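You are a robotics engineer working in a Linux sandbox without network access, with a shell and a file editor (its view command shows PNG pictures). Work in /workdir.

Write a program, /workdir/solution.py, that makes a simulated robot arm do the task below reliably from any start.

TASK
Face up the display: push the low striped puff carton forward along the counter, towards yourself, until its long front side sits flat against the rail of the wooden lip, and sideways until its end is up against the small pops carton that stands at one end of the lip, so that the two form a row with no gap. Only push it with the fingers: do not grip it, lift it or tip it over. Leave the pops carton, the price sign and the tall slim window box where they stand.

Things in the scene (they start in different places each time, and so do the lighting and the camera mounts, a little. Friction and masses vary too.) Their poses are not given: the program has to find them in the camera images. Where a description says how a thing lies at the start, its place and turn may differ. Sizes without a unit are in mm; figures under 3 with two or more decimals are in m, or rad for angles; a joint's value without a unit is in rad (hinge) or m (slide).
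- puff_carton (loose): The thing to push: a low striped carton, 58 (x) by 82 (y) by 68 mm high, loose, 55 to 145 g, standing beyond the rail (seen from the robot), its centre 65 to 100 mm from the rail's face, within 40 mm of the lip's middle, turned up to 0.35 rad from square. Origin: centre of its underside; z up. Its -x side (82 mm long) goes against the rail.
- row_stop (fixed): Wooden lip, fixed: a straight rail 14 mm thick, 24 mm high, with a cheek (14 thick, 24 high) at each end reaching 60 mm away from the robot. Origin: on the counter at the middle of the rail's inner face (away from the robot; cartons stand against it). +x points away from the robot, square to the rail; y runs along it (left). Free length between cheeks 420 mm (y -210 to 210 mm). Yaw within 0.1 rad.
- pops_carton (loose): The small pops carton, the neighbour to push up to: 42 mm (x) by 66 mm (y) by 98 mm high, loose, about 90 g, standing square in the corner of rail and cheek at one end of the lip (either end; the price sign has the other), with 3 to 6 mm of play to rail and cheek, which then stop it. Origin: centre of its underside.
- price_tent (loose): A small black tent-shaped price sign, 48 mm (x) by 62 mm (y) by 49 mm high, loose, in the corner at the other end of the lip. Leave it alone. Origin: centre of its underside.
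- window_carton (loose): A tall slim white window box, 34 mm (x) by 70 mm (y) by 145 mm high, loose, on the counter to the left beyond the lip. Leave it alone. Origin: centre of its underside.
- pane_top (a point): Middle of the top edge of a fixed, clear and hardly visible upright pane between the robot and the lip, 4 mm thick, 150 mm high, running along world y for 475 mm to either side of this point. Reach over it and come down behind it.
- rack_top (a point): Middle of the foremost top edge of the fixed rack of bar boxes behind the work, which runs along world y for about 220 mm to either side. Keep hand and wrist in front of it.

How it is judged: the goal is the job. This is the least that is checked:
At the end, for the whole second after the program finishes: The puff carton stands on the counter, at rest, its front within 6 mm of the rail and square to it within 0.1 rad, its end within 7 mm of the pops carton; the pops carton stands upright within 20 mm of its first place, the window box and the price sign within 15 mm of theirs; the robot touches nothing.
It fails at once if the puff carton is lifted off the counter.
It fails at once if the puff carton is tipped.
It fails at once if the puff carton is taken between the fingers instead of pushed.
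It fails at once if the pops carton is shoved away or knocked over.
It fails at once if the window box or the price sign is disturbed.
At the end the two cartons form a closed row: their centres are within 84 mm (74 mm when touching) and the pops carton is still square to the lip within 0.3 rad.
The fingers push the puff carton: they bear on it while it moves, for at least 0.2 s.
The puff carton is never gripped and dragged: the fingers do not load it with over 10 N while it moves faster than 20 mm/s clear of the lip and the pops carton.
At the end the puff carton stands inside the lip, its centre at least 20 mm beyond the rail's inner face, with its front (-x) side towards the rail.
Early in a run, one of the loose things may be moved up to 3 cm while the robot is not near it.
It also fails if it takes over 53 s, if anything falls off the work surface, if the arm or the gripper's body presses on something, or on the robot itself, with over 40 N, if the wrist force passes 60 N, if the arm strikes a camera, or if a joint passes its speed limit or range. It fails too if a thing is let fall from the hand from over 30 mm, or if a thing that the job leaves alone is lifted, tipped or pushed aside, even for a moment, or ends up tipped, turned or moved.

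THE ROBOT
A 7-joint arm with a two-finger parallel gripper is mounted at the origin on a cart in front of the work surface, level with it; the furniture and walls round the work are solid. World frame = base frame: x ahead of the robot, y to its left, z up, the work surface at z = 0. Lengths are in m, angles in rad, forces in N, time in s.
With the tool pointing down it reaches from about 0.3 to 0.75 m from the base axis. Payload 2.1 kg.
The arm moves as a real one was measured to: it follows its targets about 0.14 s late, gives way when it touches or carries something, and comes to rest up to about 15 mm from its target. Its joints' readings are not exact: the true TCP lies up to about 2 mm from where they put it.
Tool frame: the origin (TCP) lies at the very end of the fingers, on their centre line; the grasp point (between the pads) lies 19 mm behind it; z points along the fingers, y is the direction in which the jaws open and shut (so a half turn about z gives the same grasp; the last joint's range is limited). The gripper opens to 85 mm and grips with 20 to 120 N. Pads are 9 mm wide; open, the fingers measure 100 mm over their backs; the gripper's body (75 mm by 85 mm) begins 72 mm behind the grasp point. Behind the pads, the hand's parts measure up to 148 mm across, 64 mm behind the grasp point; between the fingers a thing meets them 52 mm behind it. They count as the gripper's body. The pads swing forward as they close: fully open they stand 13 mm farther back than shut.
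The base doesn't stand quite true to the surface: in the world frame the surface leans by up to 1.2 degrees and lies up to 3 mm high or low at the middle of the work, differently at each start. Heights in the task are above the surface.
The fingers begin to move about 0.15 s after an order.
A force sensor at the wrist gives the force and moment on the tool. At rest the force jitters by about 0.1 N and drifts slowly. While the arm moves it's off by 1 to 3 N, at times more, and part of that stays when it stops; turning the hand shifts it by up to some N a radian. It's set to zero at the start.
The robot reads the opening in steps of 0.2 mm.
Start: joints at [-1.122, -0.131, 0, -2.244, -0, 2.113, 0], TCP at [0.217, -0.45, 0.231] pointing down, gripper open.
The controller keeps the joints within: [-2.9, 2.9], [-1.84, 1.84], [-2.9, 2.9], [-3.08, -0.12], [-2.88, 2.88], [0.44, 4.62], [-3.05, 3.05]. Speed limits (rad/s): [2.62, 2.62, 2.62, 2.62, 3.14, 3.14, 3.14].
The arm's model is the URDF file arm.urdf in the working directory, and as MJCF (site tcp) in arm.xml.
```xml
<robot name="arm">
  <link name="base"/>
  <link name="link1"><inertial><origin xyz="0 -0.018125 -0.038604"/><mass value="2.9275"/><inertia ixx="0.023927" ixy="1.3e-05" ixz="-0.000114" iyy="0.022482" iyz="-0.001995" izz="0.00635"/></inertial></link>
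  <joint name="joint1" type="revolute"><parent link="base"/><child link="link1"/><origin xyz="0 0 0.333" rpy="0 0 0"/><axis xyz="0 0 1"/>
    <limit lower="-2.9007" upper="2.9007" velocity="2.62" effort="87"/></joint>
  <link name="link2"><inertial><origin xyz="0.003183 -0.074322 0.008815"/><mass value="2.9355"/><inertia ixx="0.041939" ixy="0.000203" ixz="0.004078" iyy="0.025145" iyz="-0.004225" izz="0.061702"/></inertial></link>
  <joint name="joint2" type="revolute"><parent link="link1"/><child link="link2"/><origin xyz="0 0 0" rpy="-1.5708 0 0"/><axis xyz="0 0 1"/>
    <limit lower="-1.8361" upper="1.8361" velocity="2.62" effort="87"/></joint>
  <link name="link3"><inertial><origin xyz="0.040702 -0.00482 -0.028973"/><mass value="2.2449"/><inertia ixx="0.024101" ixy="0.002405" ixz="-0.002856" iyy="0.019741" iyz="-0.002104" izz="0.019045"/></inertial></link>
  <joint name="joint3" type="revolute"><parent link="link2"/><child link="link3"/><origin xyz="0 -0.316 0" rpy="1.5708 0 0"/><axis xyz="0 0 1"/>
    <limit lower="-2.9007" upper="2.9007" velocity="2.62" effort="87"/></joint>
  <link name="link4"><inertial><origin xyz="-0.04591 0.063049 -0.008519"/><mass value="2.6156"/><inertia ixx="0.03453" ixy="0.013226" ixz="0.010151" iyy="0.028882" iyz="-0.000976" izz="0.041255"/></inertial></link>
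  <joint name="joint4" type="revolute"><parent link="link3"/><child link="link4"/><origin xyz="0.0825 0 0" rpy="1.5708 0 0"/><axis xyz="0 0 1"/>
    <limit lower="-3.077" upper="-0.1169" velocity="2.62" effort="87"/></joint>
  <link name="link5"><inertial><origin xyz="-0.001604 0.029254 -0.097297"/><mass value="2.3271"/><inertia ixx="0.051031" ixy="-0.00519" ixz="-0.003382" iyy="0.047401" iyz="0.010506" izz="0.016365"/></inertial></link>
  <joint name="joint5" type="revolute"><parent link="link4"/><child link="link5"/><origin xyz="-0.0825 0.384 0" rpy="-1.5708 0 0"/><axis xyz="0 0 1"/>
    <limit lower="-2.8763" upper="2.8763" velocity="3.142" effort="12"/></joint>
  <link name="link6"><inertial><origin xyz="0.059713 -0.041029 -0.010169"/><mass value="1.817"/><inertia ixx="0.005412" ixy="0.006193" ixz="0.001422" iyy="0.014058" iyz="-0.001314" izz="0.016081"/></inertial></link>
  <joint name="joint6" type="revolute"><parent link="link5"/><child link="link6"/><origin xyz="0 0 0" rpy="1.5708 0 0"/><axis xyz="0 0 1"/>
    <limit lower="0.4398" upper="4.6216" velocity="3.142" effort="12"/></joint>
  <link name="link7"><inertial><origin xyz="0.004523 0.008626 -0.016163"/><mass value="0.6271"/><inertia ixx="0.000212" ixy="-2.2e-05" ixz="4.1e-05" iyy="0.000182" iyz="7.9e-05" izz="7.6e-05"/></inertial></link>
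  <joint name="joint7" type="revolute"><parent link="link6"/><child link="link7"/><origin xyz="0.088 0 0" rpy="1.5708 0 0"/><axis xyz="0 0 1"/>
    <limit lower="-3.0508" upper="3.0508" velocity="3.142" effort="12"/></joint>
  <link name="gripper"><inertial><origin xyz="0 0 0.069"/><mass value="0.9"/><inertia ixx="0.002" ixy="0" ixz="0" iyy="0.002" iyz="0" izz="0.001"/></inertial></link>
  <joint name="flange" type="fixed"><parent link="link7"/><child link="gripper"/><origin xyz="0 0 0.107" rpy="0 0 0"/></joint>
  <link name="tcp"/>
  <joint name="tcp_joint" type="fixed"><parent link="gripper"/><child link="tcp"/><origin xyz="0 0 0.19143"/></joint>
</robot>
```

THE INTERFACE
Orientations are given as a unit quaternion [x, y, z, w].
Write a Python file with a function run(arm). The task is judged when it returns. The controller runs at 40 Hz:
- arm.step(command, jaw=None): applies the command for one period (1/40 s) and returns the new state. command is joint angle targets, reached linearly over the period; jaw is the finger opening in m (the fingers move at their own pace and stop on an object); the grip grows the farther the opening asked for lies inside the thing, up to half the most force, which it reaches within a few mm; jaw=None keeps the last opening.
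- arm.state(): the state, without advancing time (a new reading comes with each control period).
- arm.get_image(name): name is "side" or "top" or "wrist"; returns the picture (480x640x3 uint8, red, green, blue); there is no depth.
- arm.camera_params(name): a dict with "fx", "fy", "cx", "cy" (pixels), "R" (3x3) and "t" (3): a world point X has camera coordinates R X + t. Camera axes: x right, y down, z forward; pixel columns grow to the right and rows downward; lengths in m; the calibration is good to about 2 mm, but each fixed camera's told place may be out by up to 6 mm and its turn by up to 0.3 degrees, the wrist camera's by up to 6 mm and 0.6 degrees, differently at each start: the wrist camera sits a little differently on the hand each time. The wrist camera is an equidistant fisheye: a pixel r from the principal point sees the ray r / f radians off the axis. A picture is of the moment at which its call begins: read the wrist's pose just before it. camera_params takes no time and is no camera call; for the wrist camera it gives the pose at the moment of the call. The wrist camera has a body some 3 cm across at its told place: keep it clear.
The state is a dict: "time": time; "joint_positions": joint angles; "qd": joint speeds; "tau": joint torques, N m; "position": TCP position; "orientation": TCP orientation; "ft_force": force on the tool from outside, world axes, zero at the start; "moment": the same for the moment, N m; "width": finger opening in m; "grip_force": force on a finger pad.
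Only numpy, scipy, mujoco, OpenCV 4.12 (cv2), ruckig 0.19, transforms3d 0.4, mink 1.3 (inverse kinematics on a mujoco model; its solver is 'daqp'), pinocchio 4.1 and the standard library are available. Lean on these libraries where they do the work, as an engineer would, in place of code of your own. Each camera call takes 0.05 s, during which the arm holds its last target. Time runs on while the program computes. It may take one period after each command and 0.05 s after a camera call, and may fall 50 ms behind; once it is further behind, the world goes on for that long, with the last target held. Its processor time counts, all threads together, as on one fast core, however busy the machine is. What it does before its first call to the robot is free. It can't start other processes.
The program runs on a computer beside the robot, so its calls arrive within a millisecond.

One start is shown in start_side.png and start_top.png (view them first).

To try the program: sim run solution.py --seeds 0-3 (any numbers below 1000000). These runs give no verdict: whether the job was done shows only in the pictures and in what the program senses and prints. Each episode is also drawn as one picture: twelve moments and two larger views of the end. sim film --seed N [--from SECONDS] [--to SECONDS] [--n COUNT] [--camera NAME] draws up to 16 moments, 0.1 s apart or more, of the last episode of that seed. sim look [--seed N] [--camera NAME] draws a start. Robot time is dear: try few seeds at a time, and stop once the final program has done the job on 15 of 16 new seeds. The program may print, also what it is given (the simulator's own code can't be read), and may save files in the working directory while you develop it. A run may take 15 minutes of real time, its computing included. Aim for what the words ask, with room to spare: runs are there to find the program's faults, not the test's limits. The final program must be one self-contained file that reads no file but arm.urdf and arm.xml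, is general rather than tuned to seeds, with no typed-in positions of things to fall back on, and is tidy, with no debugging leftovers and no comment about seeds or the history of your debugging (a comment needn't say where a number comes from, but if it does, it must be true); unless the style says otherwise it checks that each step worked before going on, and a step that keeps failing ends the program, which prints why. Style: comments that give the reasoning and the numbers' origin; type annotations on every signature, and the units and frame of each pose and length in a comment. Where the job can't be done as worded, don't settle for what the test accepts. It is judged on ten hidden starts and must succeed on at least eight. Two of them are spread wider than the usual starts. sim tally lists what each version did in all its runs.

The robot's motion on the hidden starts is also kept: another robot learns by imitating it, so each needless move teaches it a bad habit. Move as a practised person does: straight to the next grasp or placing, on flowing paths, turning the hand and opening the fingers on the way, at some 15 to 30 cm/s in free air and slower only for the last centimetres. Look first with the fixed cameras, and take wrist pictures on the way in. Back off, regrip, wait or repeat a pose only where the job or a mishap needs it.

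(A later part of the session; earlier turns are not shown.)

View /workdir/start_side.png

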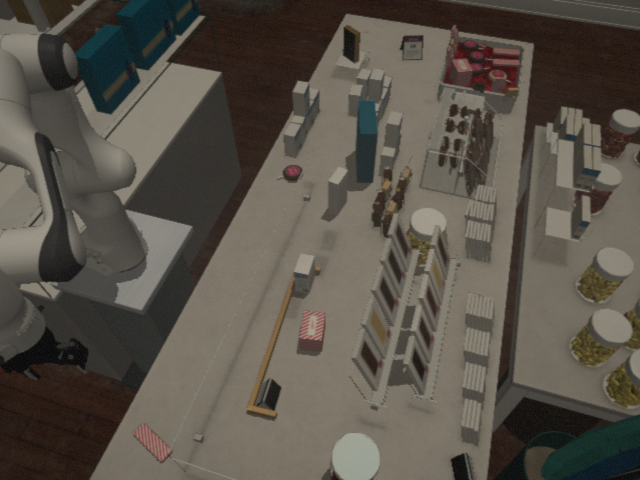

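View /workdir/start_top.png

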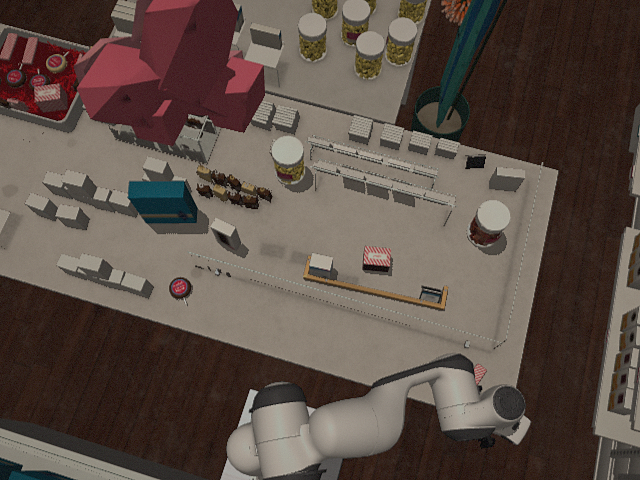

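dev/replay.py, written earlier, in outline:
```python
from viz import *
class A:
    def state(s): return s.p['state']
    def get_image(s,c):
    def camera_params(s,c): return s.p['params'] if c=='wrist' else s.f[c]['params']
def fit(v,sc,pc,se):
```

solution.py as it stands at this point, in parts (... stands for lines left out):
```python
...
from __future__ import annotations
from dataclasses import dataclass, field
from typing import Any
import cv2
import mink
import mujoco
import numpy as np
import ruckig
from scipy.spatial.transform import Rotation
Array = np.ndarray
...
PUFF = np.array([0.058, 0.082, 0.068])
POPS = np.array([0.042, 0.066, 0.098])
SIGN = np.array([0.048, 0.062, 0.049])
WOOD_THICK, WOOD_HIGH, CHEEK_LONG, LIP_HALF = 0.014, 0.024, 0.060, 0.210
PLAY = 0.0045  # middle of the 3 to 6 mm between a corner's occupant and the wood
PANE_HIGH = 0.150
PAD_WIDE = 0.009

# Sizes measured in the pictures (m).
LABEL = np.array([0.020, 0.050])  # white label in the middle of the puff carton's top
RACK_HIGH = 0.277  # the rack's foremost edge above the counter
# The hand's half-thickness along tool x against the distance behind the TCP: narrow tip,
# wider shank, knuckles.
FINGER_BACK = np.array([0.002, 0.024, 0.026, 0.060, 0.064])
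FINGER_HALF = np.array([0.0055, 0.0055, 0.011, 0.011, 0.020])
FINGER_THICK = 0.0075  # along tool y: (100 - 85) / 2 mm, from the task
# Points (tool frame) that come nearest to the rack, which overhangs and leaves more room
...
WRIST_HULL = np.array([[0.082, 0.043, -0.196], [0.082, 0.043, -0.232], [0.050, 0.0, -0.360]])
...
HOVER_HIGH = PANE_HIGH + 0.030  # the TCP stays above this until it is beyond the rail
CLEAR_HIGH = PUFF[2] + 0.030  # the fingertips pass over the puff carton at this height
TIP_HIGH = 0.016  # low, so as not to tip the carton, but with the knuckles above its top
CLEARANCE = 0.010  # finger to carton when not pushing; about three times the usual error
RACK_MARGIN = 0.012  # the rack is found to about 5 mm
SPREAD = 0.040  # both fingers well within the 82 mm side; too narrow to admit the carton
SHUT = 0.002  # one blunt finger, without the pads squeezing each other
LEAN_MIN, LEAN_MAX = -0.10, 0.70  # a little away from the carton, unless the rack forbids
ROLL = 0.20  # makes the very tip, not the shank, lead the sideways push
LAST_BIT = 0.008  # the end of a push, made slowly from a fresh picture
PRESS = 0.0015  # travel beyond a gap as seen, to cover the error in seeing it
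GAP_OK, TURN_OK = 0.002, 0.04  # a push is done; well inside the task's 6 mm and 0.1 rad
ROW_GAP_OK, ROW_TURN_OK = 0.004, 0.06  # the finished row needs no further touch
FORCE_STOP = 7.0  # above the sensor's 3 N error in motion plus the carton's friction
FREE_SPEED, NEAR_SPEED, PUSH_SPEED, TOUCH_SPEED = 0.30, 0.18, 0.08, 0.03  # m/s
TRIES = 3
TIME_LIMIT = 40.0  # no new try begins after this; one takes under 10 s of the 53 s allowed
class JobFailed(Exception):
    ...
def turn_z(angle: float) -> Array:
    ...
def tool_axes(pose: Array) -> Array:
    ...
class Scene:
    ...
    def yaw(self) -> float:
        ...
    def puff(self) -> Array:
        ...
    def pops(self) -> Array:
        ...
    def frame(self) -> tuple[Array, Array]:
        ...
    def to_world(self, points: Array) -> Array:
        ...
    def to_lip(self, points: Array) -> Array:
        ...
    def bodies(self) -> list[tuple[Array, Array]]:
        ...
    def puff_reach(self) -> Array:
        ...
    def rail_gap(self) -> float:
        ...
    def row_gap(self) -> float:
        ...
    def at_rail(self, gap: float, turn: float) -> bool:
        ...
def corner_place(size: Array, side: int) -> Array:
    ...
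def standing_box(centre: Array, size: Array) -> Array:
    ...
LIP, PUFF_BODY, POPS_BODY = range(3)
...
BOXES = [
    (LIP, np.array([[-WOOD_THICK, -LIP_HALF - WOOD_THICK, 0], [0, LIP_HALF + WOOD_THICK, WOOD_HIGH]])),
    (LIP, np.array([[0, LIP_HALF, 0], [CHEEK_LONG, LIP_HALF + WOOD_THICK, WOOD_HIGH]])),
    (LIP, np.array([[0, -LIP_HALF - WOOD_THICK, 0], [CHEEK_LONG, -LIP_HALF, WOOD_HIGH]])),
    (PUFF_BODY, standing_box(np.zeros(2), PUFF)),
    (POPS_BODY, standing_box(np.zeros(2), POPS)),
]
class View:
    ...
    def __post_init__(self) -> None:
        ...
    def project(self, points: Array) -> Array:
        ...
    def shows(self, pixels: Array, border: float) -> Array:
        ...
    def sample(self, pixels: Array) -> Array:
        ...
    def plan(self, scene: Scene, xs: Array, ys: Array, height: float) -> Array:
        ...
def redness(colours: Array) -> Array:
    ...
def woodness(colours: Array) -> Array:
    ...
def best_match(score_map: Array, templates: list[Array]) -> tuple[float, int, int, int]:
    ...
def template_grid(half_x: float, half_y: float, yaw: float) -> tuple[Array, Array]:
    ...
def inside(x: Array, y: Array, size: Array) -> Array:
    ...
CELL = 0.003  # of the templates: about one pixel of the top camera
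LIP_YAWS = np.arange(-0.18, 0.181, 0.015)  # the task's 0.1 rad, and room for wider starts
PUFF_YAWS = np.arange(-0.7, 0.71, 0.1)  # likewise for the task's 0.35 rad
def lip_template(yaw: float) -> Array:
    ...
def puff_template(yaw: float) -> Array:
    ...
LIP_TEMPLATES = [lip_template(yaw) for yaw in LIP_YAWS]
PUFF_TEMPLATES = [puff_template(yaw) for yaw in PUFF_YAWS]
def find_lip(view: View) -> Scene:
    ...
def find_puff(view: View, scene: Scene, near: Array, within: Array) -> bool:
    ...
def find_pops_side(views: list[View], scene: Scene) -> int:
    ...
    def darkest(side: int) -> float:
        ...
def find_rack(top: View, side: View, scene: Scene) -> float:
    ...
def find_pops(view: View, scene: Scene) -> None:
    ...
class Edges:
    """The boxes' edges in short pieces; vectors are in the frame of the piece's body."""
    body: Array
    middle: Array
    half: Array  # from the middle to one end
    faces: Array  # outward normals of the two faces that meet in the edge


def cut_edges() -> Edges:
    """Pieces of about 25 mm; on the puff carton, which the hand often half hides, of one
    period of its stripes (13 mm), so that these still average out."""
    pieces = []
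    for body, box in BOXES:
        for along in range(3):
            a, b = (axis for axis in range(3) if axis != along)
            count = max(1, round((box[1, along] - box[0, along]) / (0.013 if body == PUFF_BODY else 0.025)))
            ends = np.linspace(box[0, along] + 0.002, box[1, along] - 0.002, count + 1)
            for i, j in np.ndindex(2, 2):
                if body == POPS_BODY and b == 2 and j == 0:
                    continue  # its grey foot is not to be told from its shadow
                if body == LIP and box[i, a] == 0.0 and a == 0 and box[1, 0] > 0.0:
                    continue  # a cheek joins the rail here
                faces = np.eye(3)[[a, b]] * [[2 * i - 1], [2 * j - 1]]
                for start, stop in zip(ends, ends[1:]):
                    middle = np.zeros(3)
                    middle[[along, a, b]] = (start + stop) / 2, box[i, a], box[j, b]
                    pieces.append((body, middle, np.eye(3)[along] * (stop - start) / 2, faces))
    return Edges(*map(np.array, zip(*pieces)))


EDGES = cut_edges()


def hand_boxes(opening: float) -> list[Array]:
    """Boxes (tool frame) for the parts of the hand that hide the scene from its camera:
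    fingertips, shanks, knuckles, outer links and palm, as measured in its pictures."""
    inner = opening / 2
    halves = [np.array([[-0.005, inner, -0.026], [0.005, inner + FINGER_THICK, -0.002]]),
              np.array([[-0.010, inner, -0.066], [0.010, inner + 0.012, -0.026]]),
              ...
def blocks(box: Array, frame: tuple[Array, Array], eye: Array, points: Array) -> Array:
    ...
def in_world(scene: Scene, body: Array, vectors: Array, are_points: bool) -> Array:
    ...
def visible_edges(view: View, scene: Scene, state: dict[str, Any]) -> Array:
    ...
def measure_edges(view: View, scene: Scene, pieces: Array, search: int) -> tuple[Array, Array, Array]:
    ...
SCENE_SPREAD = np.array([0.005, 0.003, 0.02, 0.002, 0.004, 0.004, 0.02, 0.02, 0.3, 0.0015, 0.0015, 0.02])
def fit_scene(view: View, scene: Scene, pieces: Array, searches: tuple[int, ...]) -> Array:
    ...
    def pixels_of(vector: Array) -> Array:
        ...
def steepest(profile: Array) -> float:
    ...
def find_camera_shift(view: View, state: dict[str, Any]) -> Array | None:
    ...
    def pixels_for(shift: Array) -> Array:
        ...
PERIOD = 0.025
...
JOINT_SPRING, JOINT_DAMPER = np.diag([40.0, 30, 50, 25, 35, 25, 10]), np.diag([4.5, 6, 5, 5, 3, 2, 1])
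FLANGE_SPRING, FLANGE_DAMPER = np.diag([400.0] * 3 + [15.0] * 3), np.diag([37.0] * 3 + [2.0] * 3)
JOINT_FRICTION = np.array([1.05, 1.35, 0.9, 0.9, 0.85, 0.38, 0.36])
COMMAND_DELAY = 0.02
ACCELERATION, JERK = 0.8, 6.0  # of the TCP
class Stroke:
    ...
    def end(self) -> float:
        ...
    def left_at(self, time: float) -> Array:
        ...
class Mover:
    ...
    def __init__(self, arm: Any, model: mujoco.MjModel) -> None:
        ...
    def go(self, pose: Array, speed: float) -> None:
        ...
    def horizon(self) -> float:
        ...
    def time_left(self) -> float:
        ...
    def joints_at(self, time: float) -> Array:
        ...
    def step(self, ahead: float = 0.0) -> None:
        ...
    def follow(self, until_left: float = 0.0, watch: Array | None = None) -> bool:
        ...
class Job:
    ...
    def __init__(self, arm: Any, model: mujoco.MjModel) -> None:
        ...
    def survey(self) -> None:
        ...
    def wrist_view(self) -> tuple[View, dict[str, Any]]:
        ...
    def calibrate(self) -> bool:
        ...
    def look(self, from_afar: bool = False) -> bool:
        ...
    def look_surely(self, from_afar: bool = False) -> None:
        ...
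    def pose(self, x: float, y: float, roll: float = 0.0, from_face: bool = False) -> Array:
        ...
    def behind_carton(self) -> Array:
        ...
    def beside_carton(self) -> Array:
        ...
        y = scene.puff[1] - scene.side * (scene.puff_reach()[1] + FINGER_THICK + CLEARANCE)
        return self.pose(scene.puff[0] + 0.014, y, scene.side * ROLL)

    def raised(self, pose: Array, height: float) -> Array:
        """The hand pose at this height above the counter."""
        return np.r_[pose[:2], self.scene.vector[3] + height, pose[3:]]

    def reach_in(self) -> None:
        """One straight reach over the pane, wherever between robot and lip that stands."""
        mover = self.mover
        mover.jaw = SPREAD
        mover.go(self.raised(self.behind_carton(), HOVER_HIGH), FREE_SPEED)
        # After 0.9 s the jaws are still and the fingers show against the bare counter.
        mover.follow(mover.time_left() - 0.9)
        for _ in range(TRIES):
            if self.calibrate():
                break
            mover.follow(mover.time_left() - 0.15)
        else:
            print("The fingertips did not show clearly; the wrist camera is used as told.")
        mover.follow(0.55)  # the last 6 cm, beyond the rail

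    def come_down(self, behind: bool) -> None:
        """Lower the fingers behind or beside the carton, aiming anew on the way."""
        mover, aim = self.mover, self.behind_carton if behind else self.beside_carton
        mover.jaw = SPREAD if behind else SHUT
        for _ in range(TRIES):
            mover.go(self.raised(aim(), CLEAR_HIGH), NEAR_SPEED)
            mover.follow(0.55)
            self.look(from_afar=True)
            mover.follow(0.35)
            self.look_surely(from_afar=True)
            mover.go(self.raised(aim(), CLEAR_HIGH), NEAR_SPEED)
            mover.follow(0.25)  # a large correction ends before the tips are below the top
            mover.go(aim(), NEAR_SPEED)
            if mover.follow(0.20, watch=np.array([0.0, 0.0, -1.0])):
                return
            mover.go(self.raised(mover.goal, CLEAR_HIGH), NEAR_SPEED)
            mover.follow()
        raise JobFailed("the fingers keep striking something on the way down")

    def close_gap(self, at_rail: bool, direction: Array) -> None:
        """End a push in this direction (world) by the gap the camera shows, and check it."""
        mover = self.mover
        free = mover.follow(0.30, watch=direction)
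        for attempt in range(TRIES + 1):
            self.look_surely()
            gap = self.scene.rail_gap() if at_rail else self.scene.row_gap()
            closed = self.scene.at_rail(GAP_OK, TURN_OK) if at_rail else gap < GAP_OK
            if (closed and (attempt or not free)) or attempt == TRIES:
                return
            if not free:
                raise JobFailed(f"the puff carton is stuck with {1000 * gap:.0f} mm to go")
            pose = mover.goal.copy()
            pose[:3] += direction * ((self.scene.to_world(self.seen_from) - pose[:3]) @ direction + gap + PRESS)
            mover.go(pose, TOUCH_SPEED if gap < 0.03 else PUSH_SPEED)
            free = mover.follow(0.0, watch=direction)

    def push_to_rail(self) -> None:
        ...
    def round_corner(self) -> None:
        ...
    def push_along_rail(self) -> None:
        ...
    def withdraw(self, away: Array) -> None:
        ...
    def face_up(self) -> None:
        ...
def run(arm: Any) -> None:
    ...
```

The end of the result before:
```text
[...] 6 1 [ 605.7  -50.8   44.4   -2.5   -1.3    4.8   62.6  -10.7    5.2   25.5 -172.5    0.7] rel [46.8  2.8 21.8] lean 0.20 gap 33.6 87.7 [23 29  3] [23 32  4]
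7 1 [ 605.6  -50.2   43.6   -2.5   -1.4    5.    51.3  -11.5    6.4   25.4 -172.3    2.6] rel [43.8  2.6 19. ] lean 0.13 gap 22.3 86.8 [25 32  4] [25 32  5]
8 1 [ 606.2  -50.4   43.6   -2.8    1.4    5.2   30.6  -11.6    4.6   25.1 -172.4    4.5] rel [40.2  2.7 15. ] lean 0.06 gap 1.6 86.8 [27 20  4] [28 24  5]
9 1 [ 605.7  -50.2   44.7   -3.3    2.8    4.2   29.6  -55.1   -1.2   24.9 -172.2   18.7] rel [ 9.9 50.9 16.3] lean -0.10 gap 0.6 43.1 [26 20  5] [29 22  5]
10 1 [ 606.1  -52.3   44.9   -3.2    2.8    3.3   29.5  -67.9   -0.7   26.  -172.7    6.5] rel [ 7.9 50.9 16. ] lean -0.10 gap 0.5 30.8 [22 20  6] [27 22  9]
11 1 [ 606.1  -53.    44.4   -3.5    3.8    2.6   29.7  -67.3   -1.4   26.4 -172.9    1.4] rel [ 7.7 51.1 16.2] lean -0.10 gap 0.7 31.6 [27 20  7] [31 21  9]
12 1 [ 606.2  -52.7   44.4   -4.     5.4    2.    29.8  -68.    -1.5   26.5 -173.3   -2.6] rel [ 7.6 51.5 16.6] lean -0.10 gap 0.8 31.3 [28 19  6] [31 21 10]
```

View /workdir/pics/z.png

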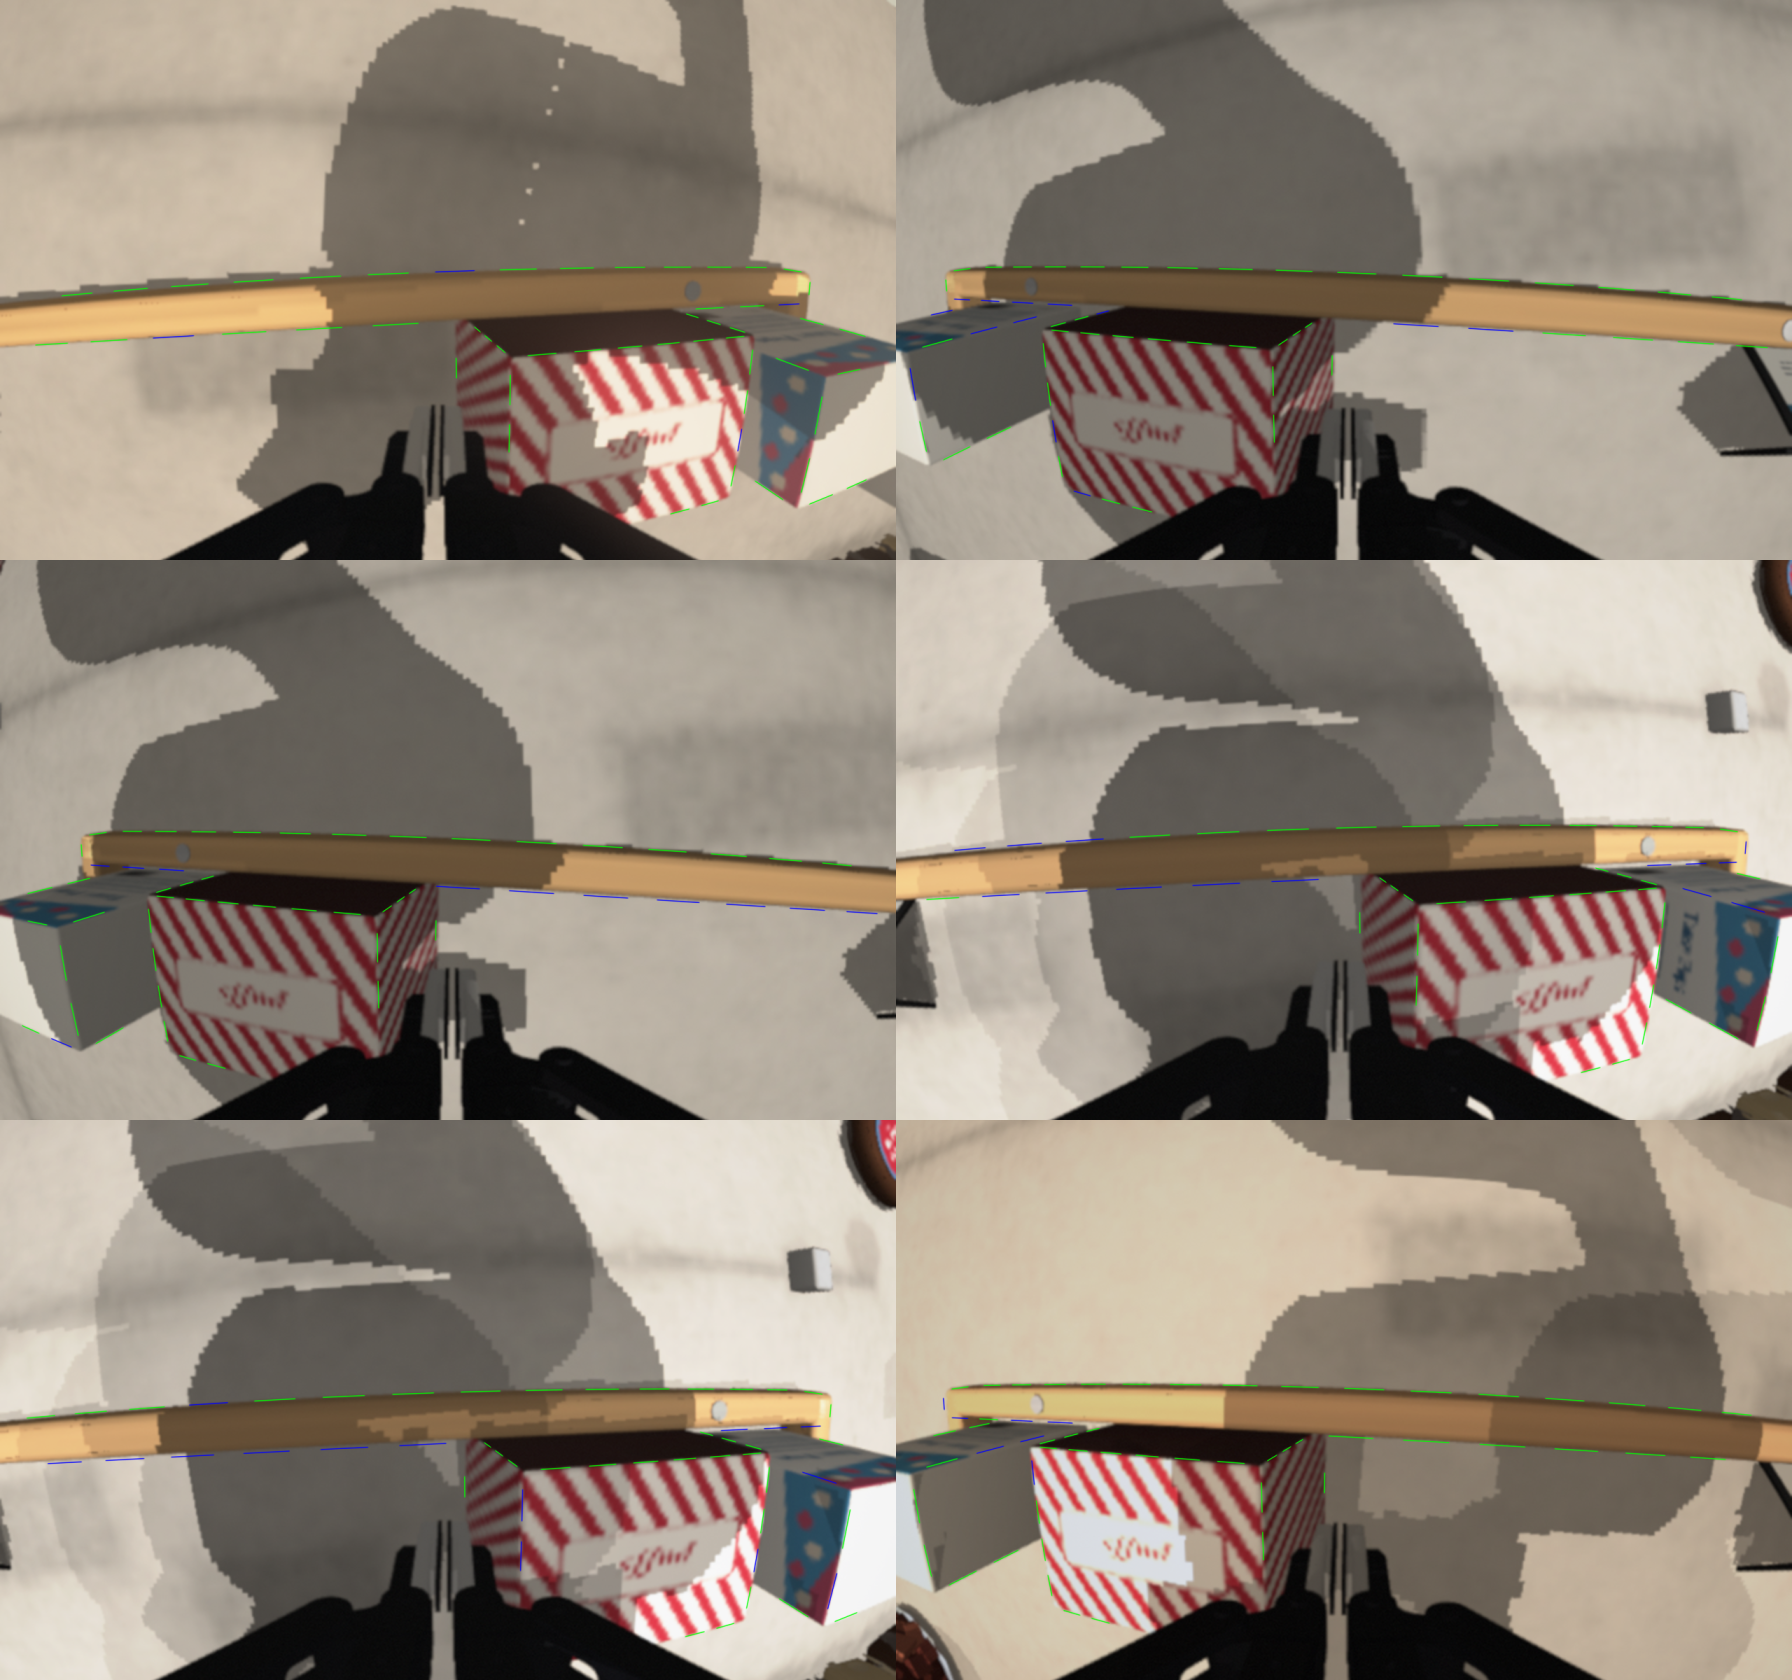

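```bash
cd /workdir; cat > dev/resid.py <<'E'
from replay import *
from collections import defaultdict
R=defaultdict(list); tops=[]; _fp=S.find_puff; E=S.EDGES
def fp(v,sc,n,w):
    global init; r=_fp(v,sc,n,w); init=sc.puff.copy(); return r
S.find_puff=fp; errs=[]
for seed in sys.argv[1:]:
    a,j,pics=start(seed)
    for p in pics[2:]:
        a.p=p
        if 'post' not in p: j.calibrate(); continue
        j.look(p['afar']); sc=j.scene; v=j.wrist_view()[0]; errs.append((init-sc.puff)*1e3)
        pc=S.visible_edges(v,sc,a.state()); t,n,w=S.measure_edges(v,sc,pc,4); m_=S.in_world(sc,E.body[pc],E.middle[pc],True)
        r=((t-v.project(m_))*n).sum(1)*np.linalg.norm(m_-v.centre,axis=1)/371*1e3
        for k,rr,ww in zip(pc,r,w):
            if ww>.5: R[(int(E.body[k]),*E.faces[k].sum(0).astype(int).tolist())].append(rr)
        ax,o=sc.bodies()[1]; g=np.stack(np.broadcast_arrays(np.arange(-.045,.045,.0002)[:,None],np.arange(-.055,.055,.0002)[None],.068),-1); tops.append(v.sample(v.project(g@ax.T+o)))
for k in sorted(R): print(k,len(R[k]),round(np.median(R[k]),2),round(np.std(R[k]),2))
print(np.array(errs).T); cv2.imwrite('pics/z.png',np.median(tops,0)[...,::-1].astype(np.uint8))
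E
python dev/resid.py 1 2 7 8
```

View /workdir/pics/z.png

```text
(0, -1, -1, 0) 8 -0.13 0.11
(0, -1, 0, -1) 229 -0.17 0.22
(0, -1, 0, 1) 208 -0.29 0.44
(0, -1, 1, 0) 7 0.06 0.34
(0, 0, -1, 1) 12 -0.04 0.76
(0, 0, 1, 1) 7 0.14 0.36
(0, 1, -1, 0) 6 -0.06 0.47
(0, 1, 0, -1) 141 -0.55 0.59
(0, 1, 0, 1) 211 -0.41 0.47
(0, 1, 1, 0) 3 -0.09 0.83
(1, -1, -1, 0) 112 -0.09 0.24
(1, -1, 0, -1) 108 0.02 0.67
(1, -1, 0, 1) 243 -0.01 0.14
(1, -1, 1, 0) 122 -0.03 0.26
(1, 0, -1, -1) 9 -0.13 0.27
(1, 0, -1, 1) 148 0.16 0.25
(1, 0, 1, -1) 8 0.56 0.33
(1, 0, 1, 1) 143 0.15 0.28
(1, 1, -1, 0) 1 -0.46 0.0
(1, 1, 0, 1) 160 -0.09 0.26
(2, -1, -1, 0) 50 0.0 0.8
(2, -1, 0, 1) 24 -0.05 0.67
(2, -1, 1, 0) 38 -0.02 1.15
(2, 0, -1, 1) 22 0.03 0.61
(2, 0, 1, 1) 29 0.01 0.64
(2, 1, -1, 0) 31 -0.02 0.9
(2, 1, 0, 1) 31 -0.02 0.34
(2, 1, 1, 0) 55 -0.01 0.43
[[  0.1   0.4   1.4   0.7   0.6   0.2   1.1  -1.    0.3   0.8  -0.5  -0.2  -1.4  -1.6   0.6  -1.1  -0.5   0.6   0.9   1.7   0.5   0.7   2.4   0.4   1.    1.3  -0.6   0.7   1.1  -1.7  -2.    1.1
    0.1  -0.6   0.7   1.1   0.9   1.    0.1  -0.6   0.8   0.8]
 [ -1.2  -0.7  -3.3  -1.4   2.2   3.7   0.8  -0.4  -0.4  -0.6   0.7  -1.6  -4.4  -1.4   1.6  -0.9   0.5  -2.   -2.   -0.2  -2.2  -0.8  -0.3  -2.8  -0.2   5.1   1.6   1.5   1.4   1.2  -2.2  -0.6
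    0.7  -0.8  -1.4   1.2   1.4   0.8  -0.5  -4.   -2.6  -1.3]
 [-36.5 -37.7 -11.    0.8  -0.7  -5.5  -5.2  16.6  16.   16.7  20.7  58.3 -33.2   8.1   1.1   0.4  -0.4   0.8   1.9 -23.2 -19.  -20.1  -9.9 -18.6  -7.   -2.8  -1.8 -14.6 -11.9  -4.5  -4.1  -3.2
   -5.   11.9  -5.5  -5.2  -6.4  -4.6   1.2   0.7   1.4   1.5]]
```

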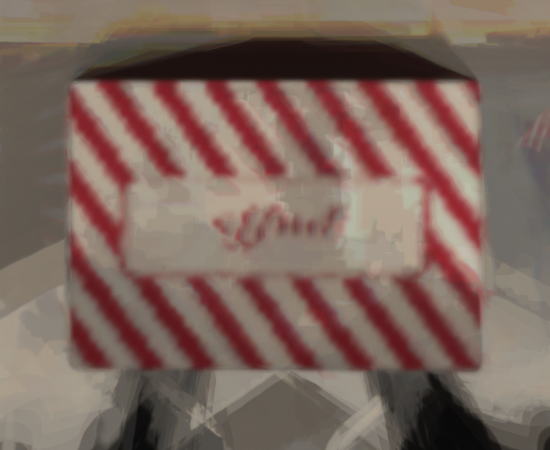

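```bash
cd /workdir; python - <<'E'
s=open('solution.py').read()
s=s.replace("LABEL = np.array([0.020, 0.050])","LABEL = np.array([0.020, 0.060])")
s=s.replace('''RACK_HIGH =''','''WOOD_BEVEL = 0.0005  # its rounded edges show this far inside the wood's box
RACK_HIGH =''',1)
a=s.index("def cut_edges"); b=s.index("EDGES = cut")
s=s[:a]+'''def cut_edges() -> Edges:
    """Pieces of about 25 mm. On the puff carton, which the hand often half hides, they are
    shorter, and one or two periods of the stripes long so that these average out."""
    pieces = []
    for body, box in BOXES:
        lengths = (0.014, 0.020, 0.014) if body == PUFF_BODY else (0.025,) * 3
        for along, length in enumerate(lengths):
            a, b = (axis for axis in range(3) if axis != along)
            count = max(1, round((box[1, along] - box[0, along]) / length))
            ends = np.linspace(box[0, along] + 0.001, box[1, along] - 0.001, count + 1)
            for i, j in np.ndindex(2, 2):
                if body == POPS_BODY and b == 2 and j == 0:
                    continue  # its grey foot is not to be told from its shadow
                if body == LIP and a == 0 and i == 0 and box[0, 0] == 0.0:
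                    continue  # a cheek joins the rail here
                faces = np.eye(3)[[a, b]] * [[2 * i - 1], [2 * j - 1]]
                for start, stop in zip(ends, ends[1:]):
                    middle = np.zeros(3)
                    middle[[along, a, b]] = (start + stop) / 2, box[i, a], box[j, b]
                    if body == LIP:
                        middle -= WOOD_BEVEL * faces.sum(axis=0)
                    pieces.append((body, middle, np.eye(3)[along] * (stop - start) / 2, faces))
    return Edges(*map(np.array, zip(*pieces)))


'''+s[b:]
s=s.replace("(9, 5, 3)","(11, 6, 3)")
a=s.index("    def reach_in"); b=s.index("    def close_gap")
s=s[:a]+'''    def reach_in(self) -> None:
        """Reach over the pane, wherever between robot and lip that stands, to just beyond the
        rail. From there, with the hand near upright, the camera has the whole lip in view."""
        mover, scene = self.mover, self.scene
        mover.jaw = SPREAD
        over_rail = scene.to_world(np.array([CHEEK_LONG, scene.puff[1], HOVER_HIGH]))
        mover.go(np.r_[over_rail, scene.yaw, max(self.behind_carton()[4], 0.0) / 3, 0.0], FREE_SPEED)
        # After 0.9 s the jaws are still and the fingers show against the bare counter.
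        mover.follow(mover.time_left() - 0.9)
        for _ in range(TRIES):
            if self.calibrate():
                break
            mover.follow(mover.time_left() - 0.1)
        else:
            print("The fingertips did not show clearly; the wrist camera is used as told.")
        mover.follow(0.45)  # the last 5 cm or so, all beyond the rail

    def come_down(self, behind: bool) -> None:
        """Lower the fingers behind or beside the carton, aiming anew on the way."""
        mover, aim = self.mover, self.behind_carton if behind else self.beside_carton
        mover.jaw = SPREAD if behind else SHUT
        for _ in range(TRIES):
            mover.go(self.raised(aim(), CLEAR_HIGH), NEAR_SPEED)
            mover.follow(mover.time_left() - 0.15)
            self.look(from_afar=True)
            mover.go(self.raised(aim(), CLEAR_HIGH), NEAR_SPEED)
            mover.follow(0.40)
            self.look_surely(from_afar=True)
            mover.go(self.raised(aim(), CLEAR_HIGH), NEAR_SPEED)
            mover.follow(0.30)  # a large correction ends before the tips are below the top
            mover.go(aim(), NEAR_SPEED)
            if mover.follow(0.20, watch=np.array([0.0, 0.0, -1.0])):
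                return
            mover.go(self.raised(mover.goal, CLEAR_HIGH), NEAR_SPEED)
            mover.follow()
        raise JobFailed("the fingers keep striking something on the way down")

'''+s[b:]
open('solution.py','w').write(s)
E
python dev/replay.py 1 7 ; python dev/resid.py 1 2 7 8 | grep -v "^(2"
```

```text
seed 1 [ 529.     9.    90.     0.     0.     0.    76.    -6.  -100.    25.5  172.5    0. ]
True [-1.8 -4.4  2.6]
0 1 [533.8   3.7  85.6  -1.4  -3.3  -0.2  77.1  -8.6 -63.3  26.8 172.6  -0.9] rel [ 30.6  -6.1 169.2] lean -0.08 gap 48.1 107.3 [31 16 17] [35 30 18]
1 1 [533.8   1.8  86.   -1.8  -6.2   0.3  77.3  -6.8 -68.3  27.1 174.6  -1.7] rel [ 45.7   7.9 133.1] lean -0.08 gap 48.3 107.4 [33 15 16] [35 16 22]
2 1 [533.6   2.2  82.9  -1.9  -9.2   0.6  53.5  -9.5  11.3  26.5 174.7  -4.6] rel [35.7 -0.5 12.1] lean -0.09 gap 24.5 110.2 [28 20  1] [28 28  4]
3 1 [533.7   1.1  83.   -1.6 -11.    0.8  29.7  -7.5  -1.1  26.3 174.4  -7.6] rel [35.5 -0.8 12.2] lean -0.10 gap 0.7 107.9 [26 18  2] [28 22  4]
4 1 [534.1   2.2  82.   -1.4 -13.9   1.1  29.5  78.6  -1.9  26.6 174.7   2.6] rel [  7.9 -50.5  14.2] lean -0.10 gap 0.5 22.0 [29 18  8] [30 19 10]
5 1 [533.8   3.4  81.8  -1.1 -15.9   0.1  29.5 100.3   1.5  26.4 175.7   3.9] rel [  7.3 -50.5  14. ] lean -0.10 gap 0.5 1.4 [27 12  9] [28 14  9]
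6 1 [534.2   3.7  83.3  -2.2 -16.9   0.   29.3 101.3   4.6  26.1 176.3   3.5] rel [  4.5 -60.  114.9] lean -0.10 gap 0.3 1.0 [33 14 16] [35 21 16]
seed 7 [523.  147.  -60.    0.    0.    0.   76.   30.  300.   25.5 172.5   0. ]
True [-0.3 -2.   1.6]
0 1 [519.1 149.1 -52.3   0.1  -0.6   4.3  75.3  27.5 225.2  25.5 173.8  14.6] rel [ 54.1  -5.6 166.7] lean -0.08 gap 46.3 72.3 [30 16 14] [33 16 22]
1 1 [518.8 148.8 -53.5  -0.8  -1.6   9.6  76.1  28.1 217.9  25.3 175.   -2.7] rel [ 62.9  10.3 131.1] lean -0.08 gap 47.1 72.9 [30 15 15] [31 16 22]
2 1 [518.5 148.9 -53.8   1.   -1.   10.5  75.7  26.7 219.9  25.4 175.   -2.5] rel [55.2  8.1  9.3] lean -0.10 gap 46.7 74.3 [12 16  1] [18 16  8]
3 1 [519.  146.2 -56.4   1.1  -1.2  12.3  75.   29.5 223.9  26.4 174.4   2.3] rel [42.9  7.3  7.6] lean -0.10 gap 46.0 70.8 [26 16  4] [26 16  7]
4 1 [519.1 146.6 -56.5   0.8  -1.   12.4  53.3  32.8  18.   25.6 174.5  -1.6] rel [36.7  4.5  9.3] lean -0.10 gap 24.3 67.7 [25 28  6] [25 30  7]
5 1 [519.1 146.  -57.9   1.   -0.2  12.3  28.7  33.1  -1.2  25.7 174.3 -17.4] rel [36.7  4.1  9.4] lean -0.09 gap -0.3 67.2 [25 22  5] [26 22  8]
6 1 [519.7 147.8 -61.5   1.5   1.8  14.6  28.8  76.8  -0.5  25.7 174.2 -15. ] rel [  8.7 -50.2   9. ] lean -0.10 gap -0.2 23.4 [22 19  5] [26 19  8]
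7 1 [519.7 147.8 -61.6   1.3   3.4  16.4  28.9  94.8  -0.4  25.8 174.1 -13.5] rel [  7.1 -50.3   9. ] lean -0.10 gap -0.1 5.3 [23 17  5] [25 18  7]
8 1 [519.8 148.1 -61.3   1.    4.2  16.8  27.2  94.6 -57.6  25.9 174.1  -9. ] rel [  8.7 -50.5   9.3] lean -0.10 gap -1.8 5.4 [24  8  6] [26 18  7]
9 1 [519.8 148.1 -61.2   0.9   4.9  17.7  29.   94.7  -0.6  26.3 174.1  -3.1] rel [  7.  -50.4   9.3] lean -0.10 gap -0.0 5.4 [21 16  6] [25 19  7]
(0, -1, -1, 0) 8 -0.07 0.15
(0, -1, 0, -1) 232 0.04 0.2
(0, -1, 0, 1) 207 -0.0 0.32
(0, -1, 1, 0) 7 -0.06 0.09
(0, 0, -1, 1) 11 0.1 0.58
(0, 0, 1, 1) 8 0.03 0.37
(0, 1, -1, 0) 6 -0.03 1.16
(0, 1, 0, -1) 157 -0.08 0.26
(0, 1, 0, 1) 231 0.07 0.33
(0, 1, 1, 0) 4 0.46 0.85
(1, -1, -1, 0) 113 -0.13 0.25
(1, -1, 0, -1) 70 0.05 0.75
(1, -1, 0, 1) 158 0.0 0.17
(1, -1, 1, 0) 121 -0.03 0.27
(1, 0, -1, -1) 9 -0.31 0.2
(1, 0, -1, 1) 151 0.03 0.25
(1, 0, 1, -1) 8 0.02 0.31
(1, 0, 1, 1) 144 0.03 0.2
(1, 1, 0, 1) 99 -0.19 0.32
[[ -0.1  -2.2   0.8   0.8   0.9   0.3   1.2  -0.6   1.9   0.7  -1.9  -0.3  -1.9  -1.6   0.4  -1.2  -0.5   1.    1.    1.7   0.2  -1.6   1.3   0.9   1.    0.6  -0.6  -0.4  -0.8  -2.6  -0.6   0.6
    0.6  -0.7   0.7   0.7  -2.    1.    0.3  -0.6  -2.    0.9]
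 [  0.6  -0.8   0.7  -1.1   1.9   0.3   0.   -0.   -1.1  -0.6   0.4  -2.6   0.3  -0.3   1.5  -2.1   0.1  -2.3  -2.2  -2.5  -2.6  -0.6  -2.7   0.7  -0.    2.3   1.    1.1   1.    1.9   0.2  -0.9
    0.9  -0.9  -1.4   1.2   1.4   1.4  -1.4  -3.3  -2.   -1.8]
 [-36.7 -31.7 -11.3   1.1   1.9  -1.5  -4.6  18.3   9.    9.7  21.4  58.2 -31.    6.9   1.9  -4.5  -2.3  -2.1  -2.2 -25.2 -17.9 -19.9 -23.9 -18.    1.2   0.5   0.4 -42.4   0.6   3.   -3.9  -3.8
   -4.2  10.5  -7.5  -7.8  -7.3  -5.8  -2.   -0.9 100.    5.4]]
```

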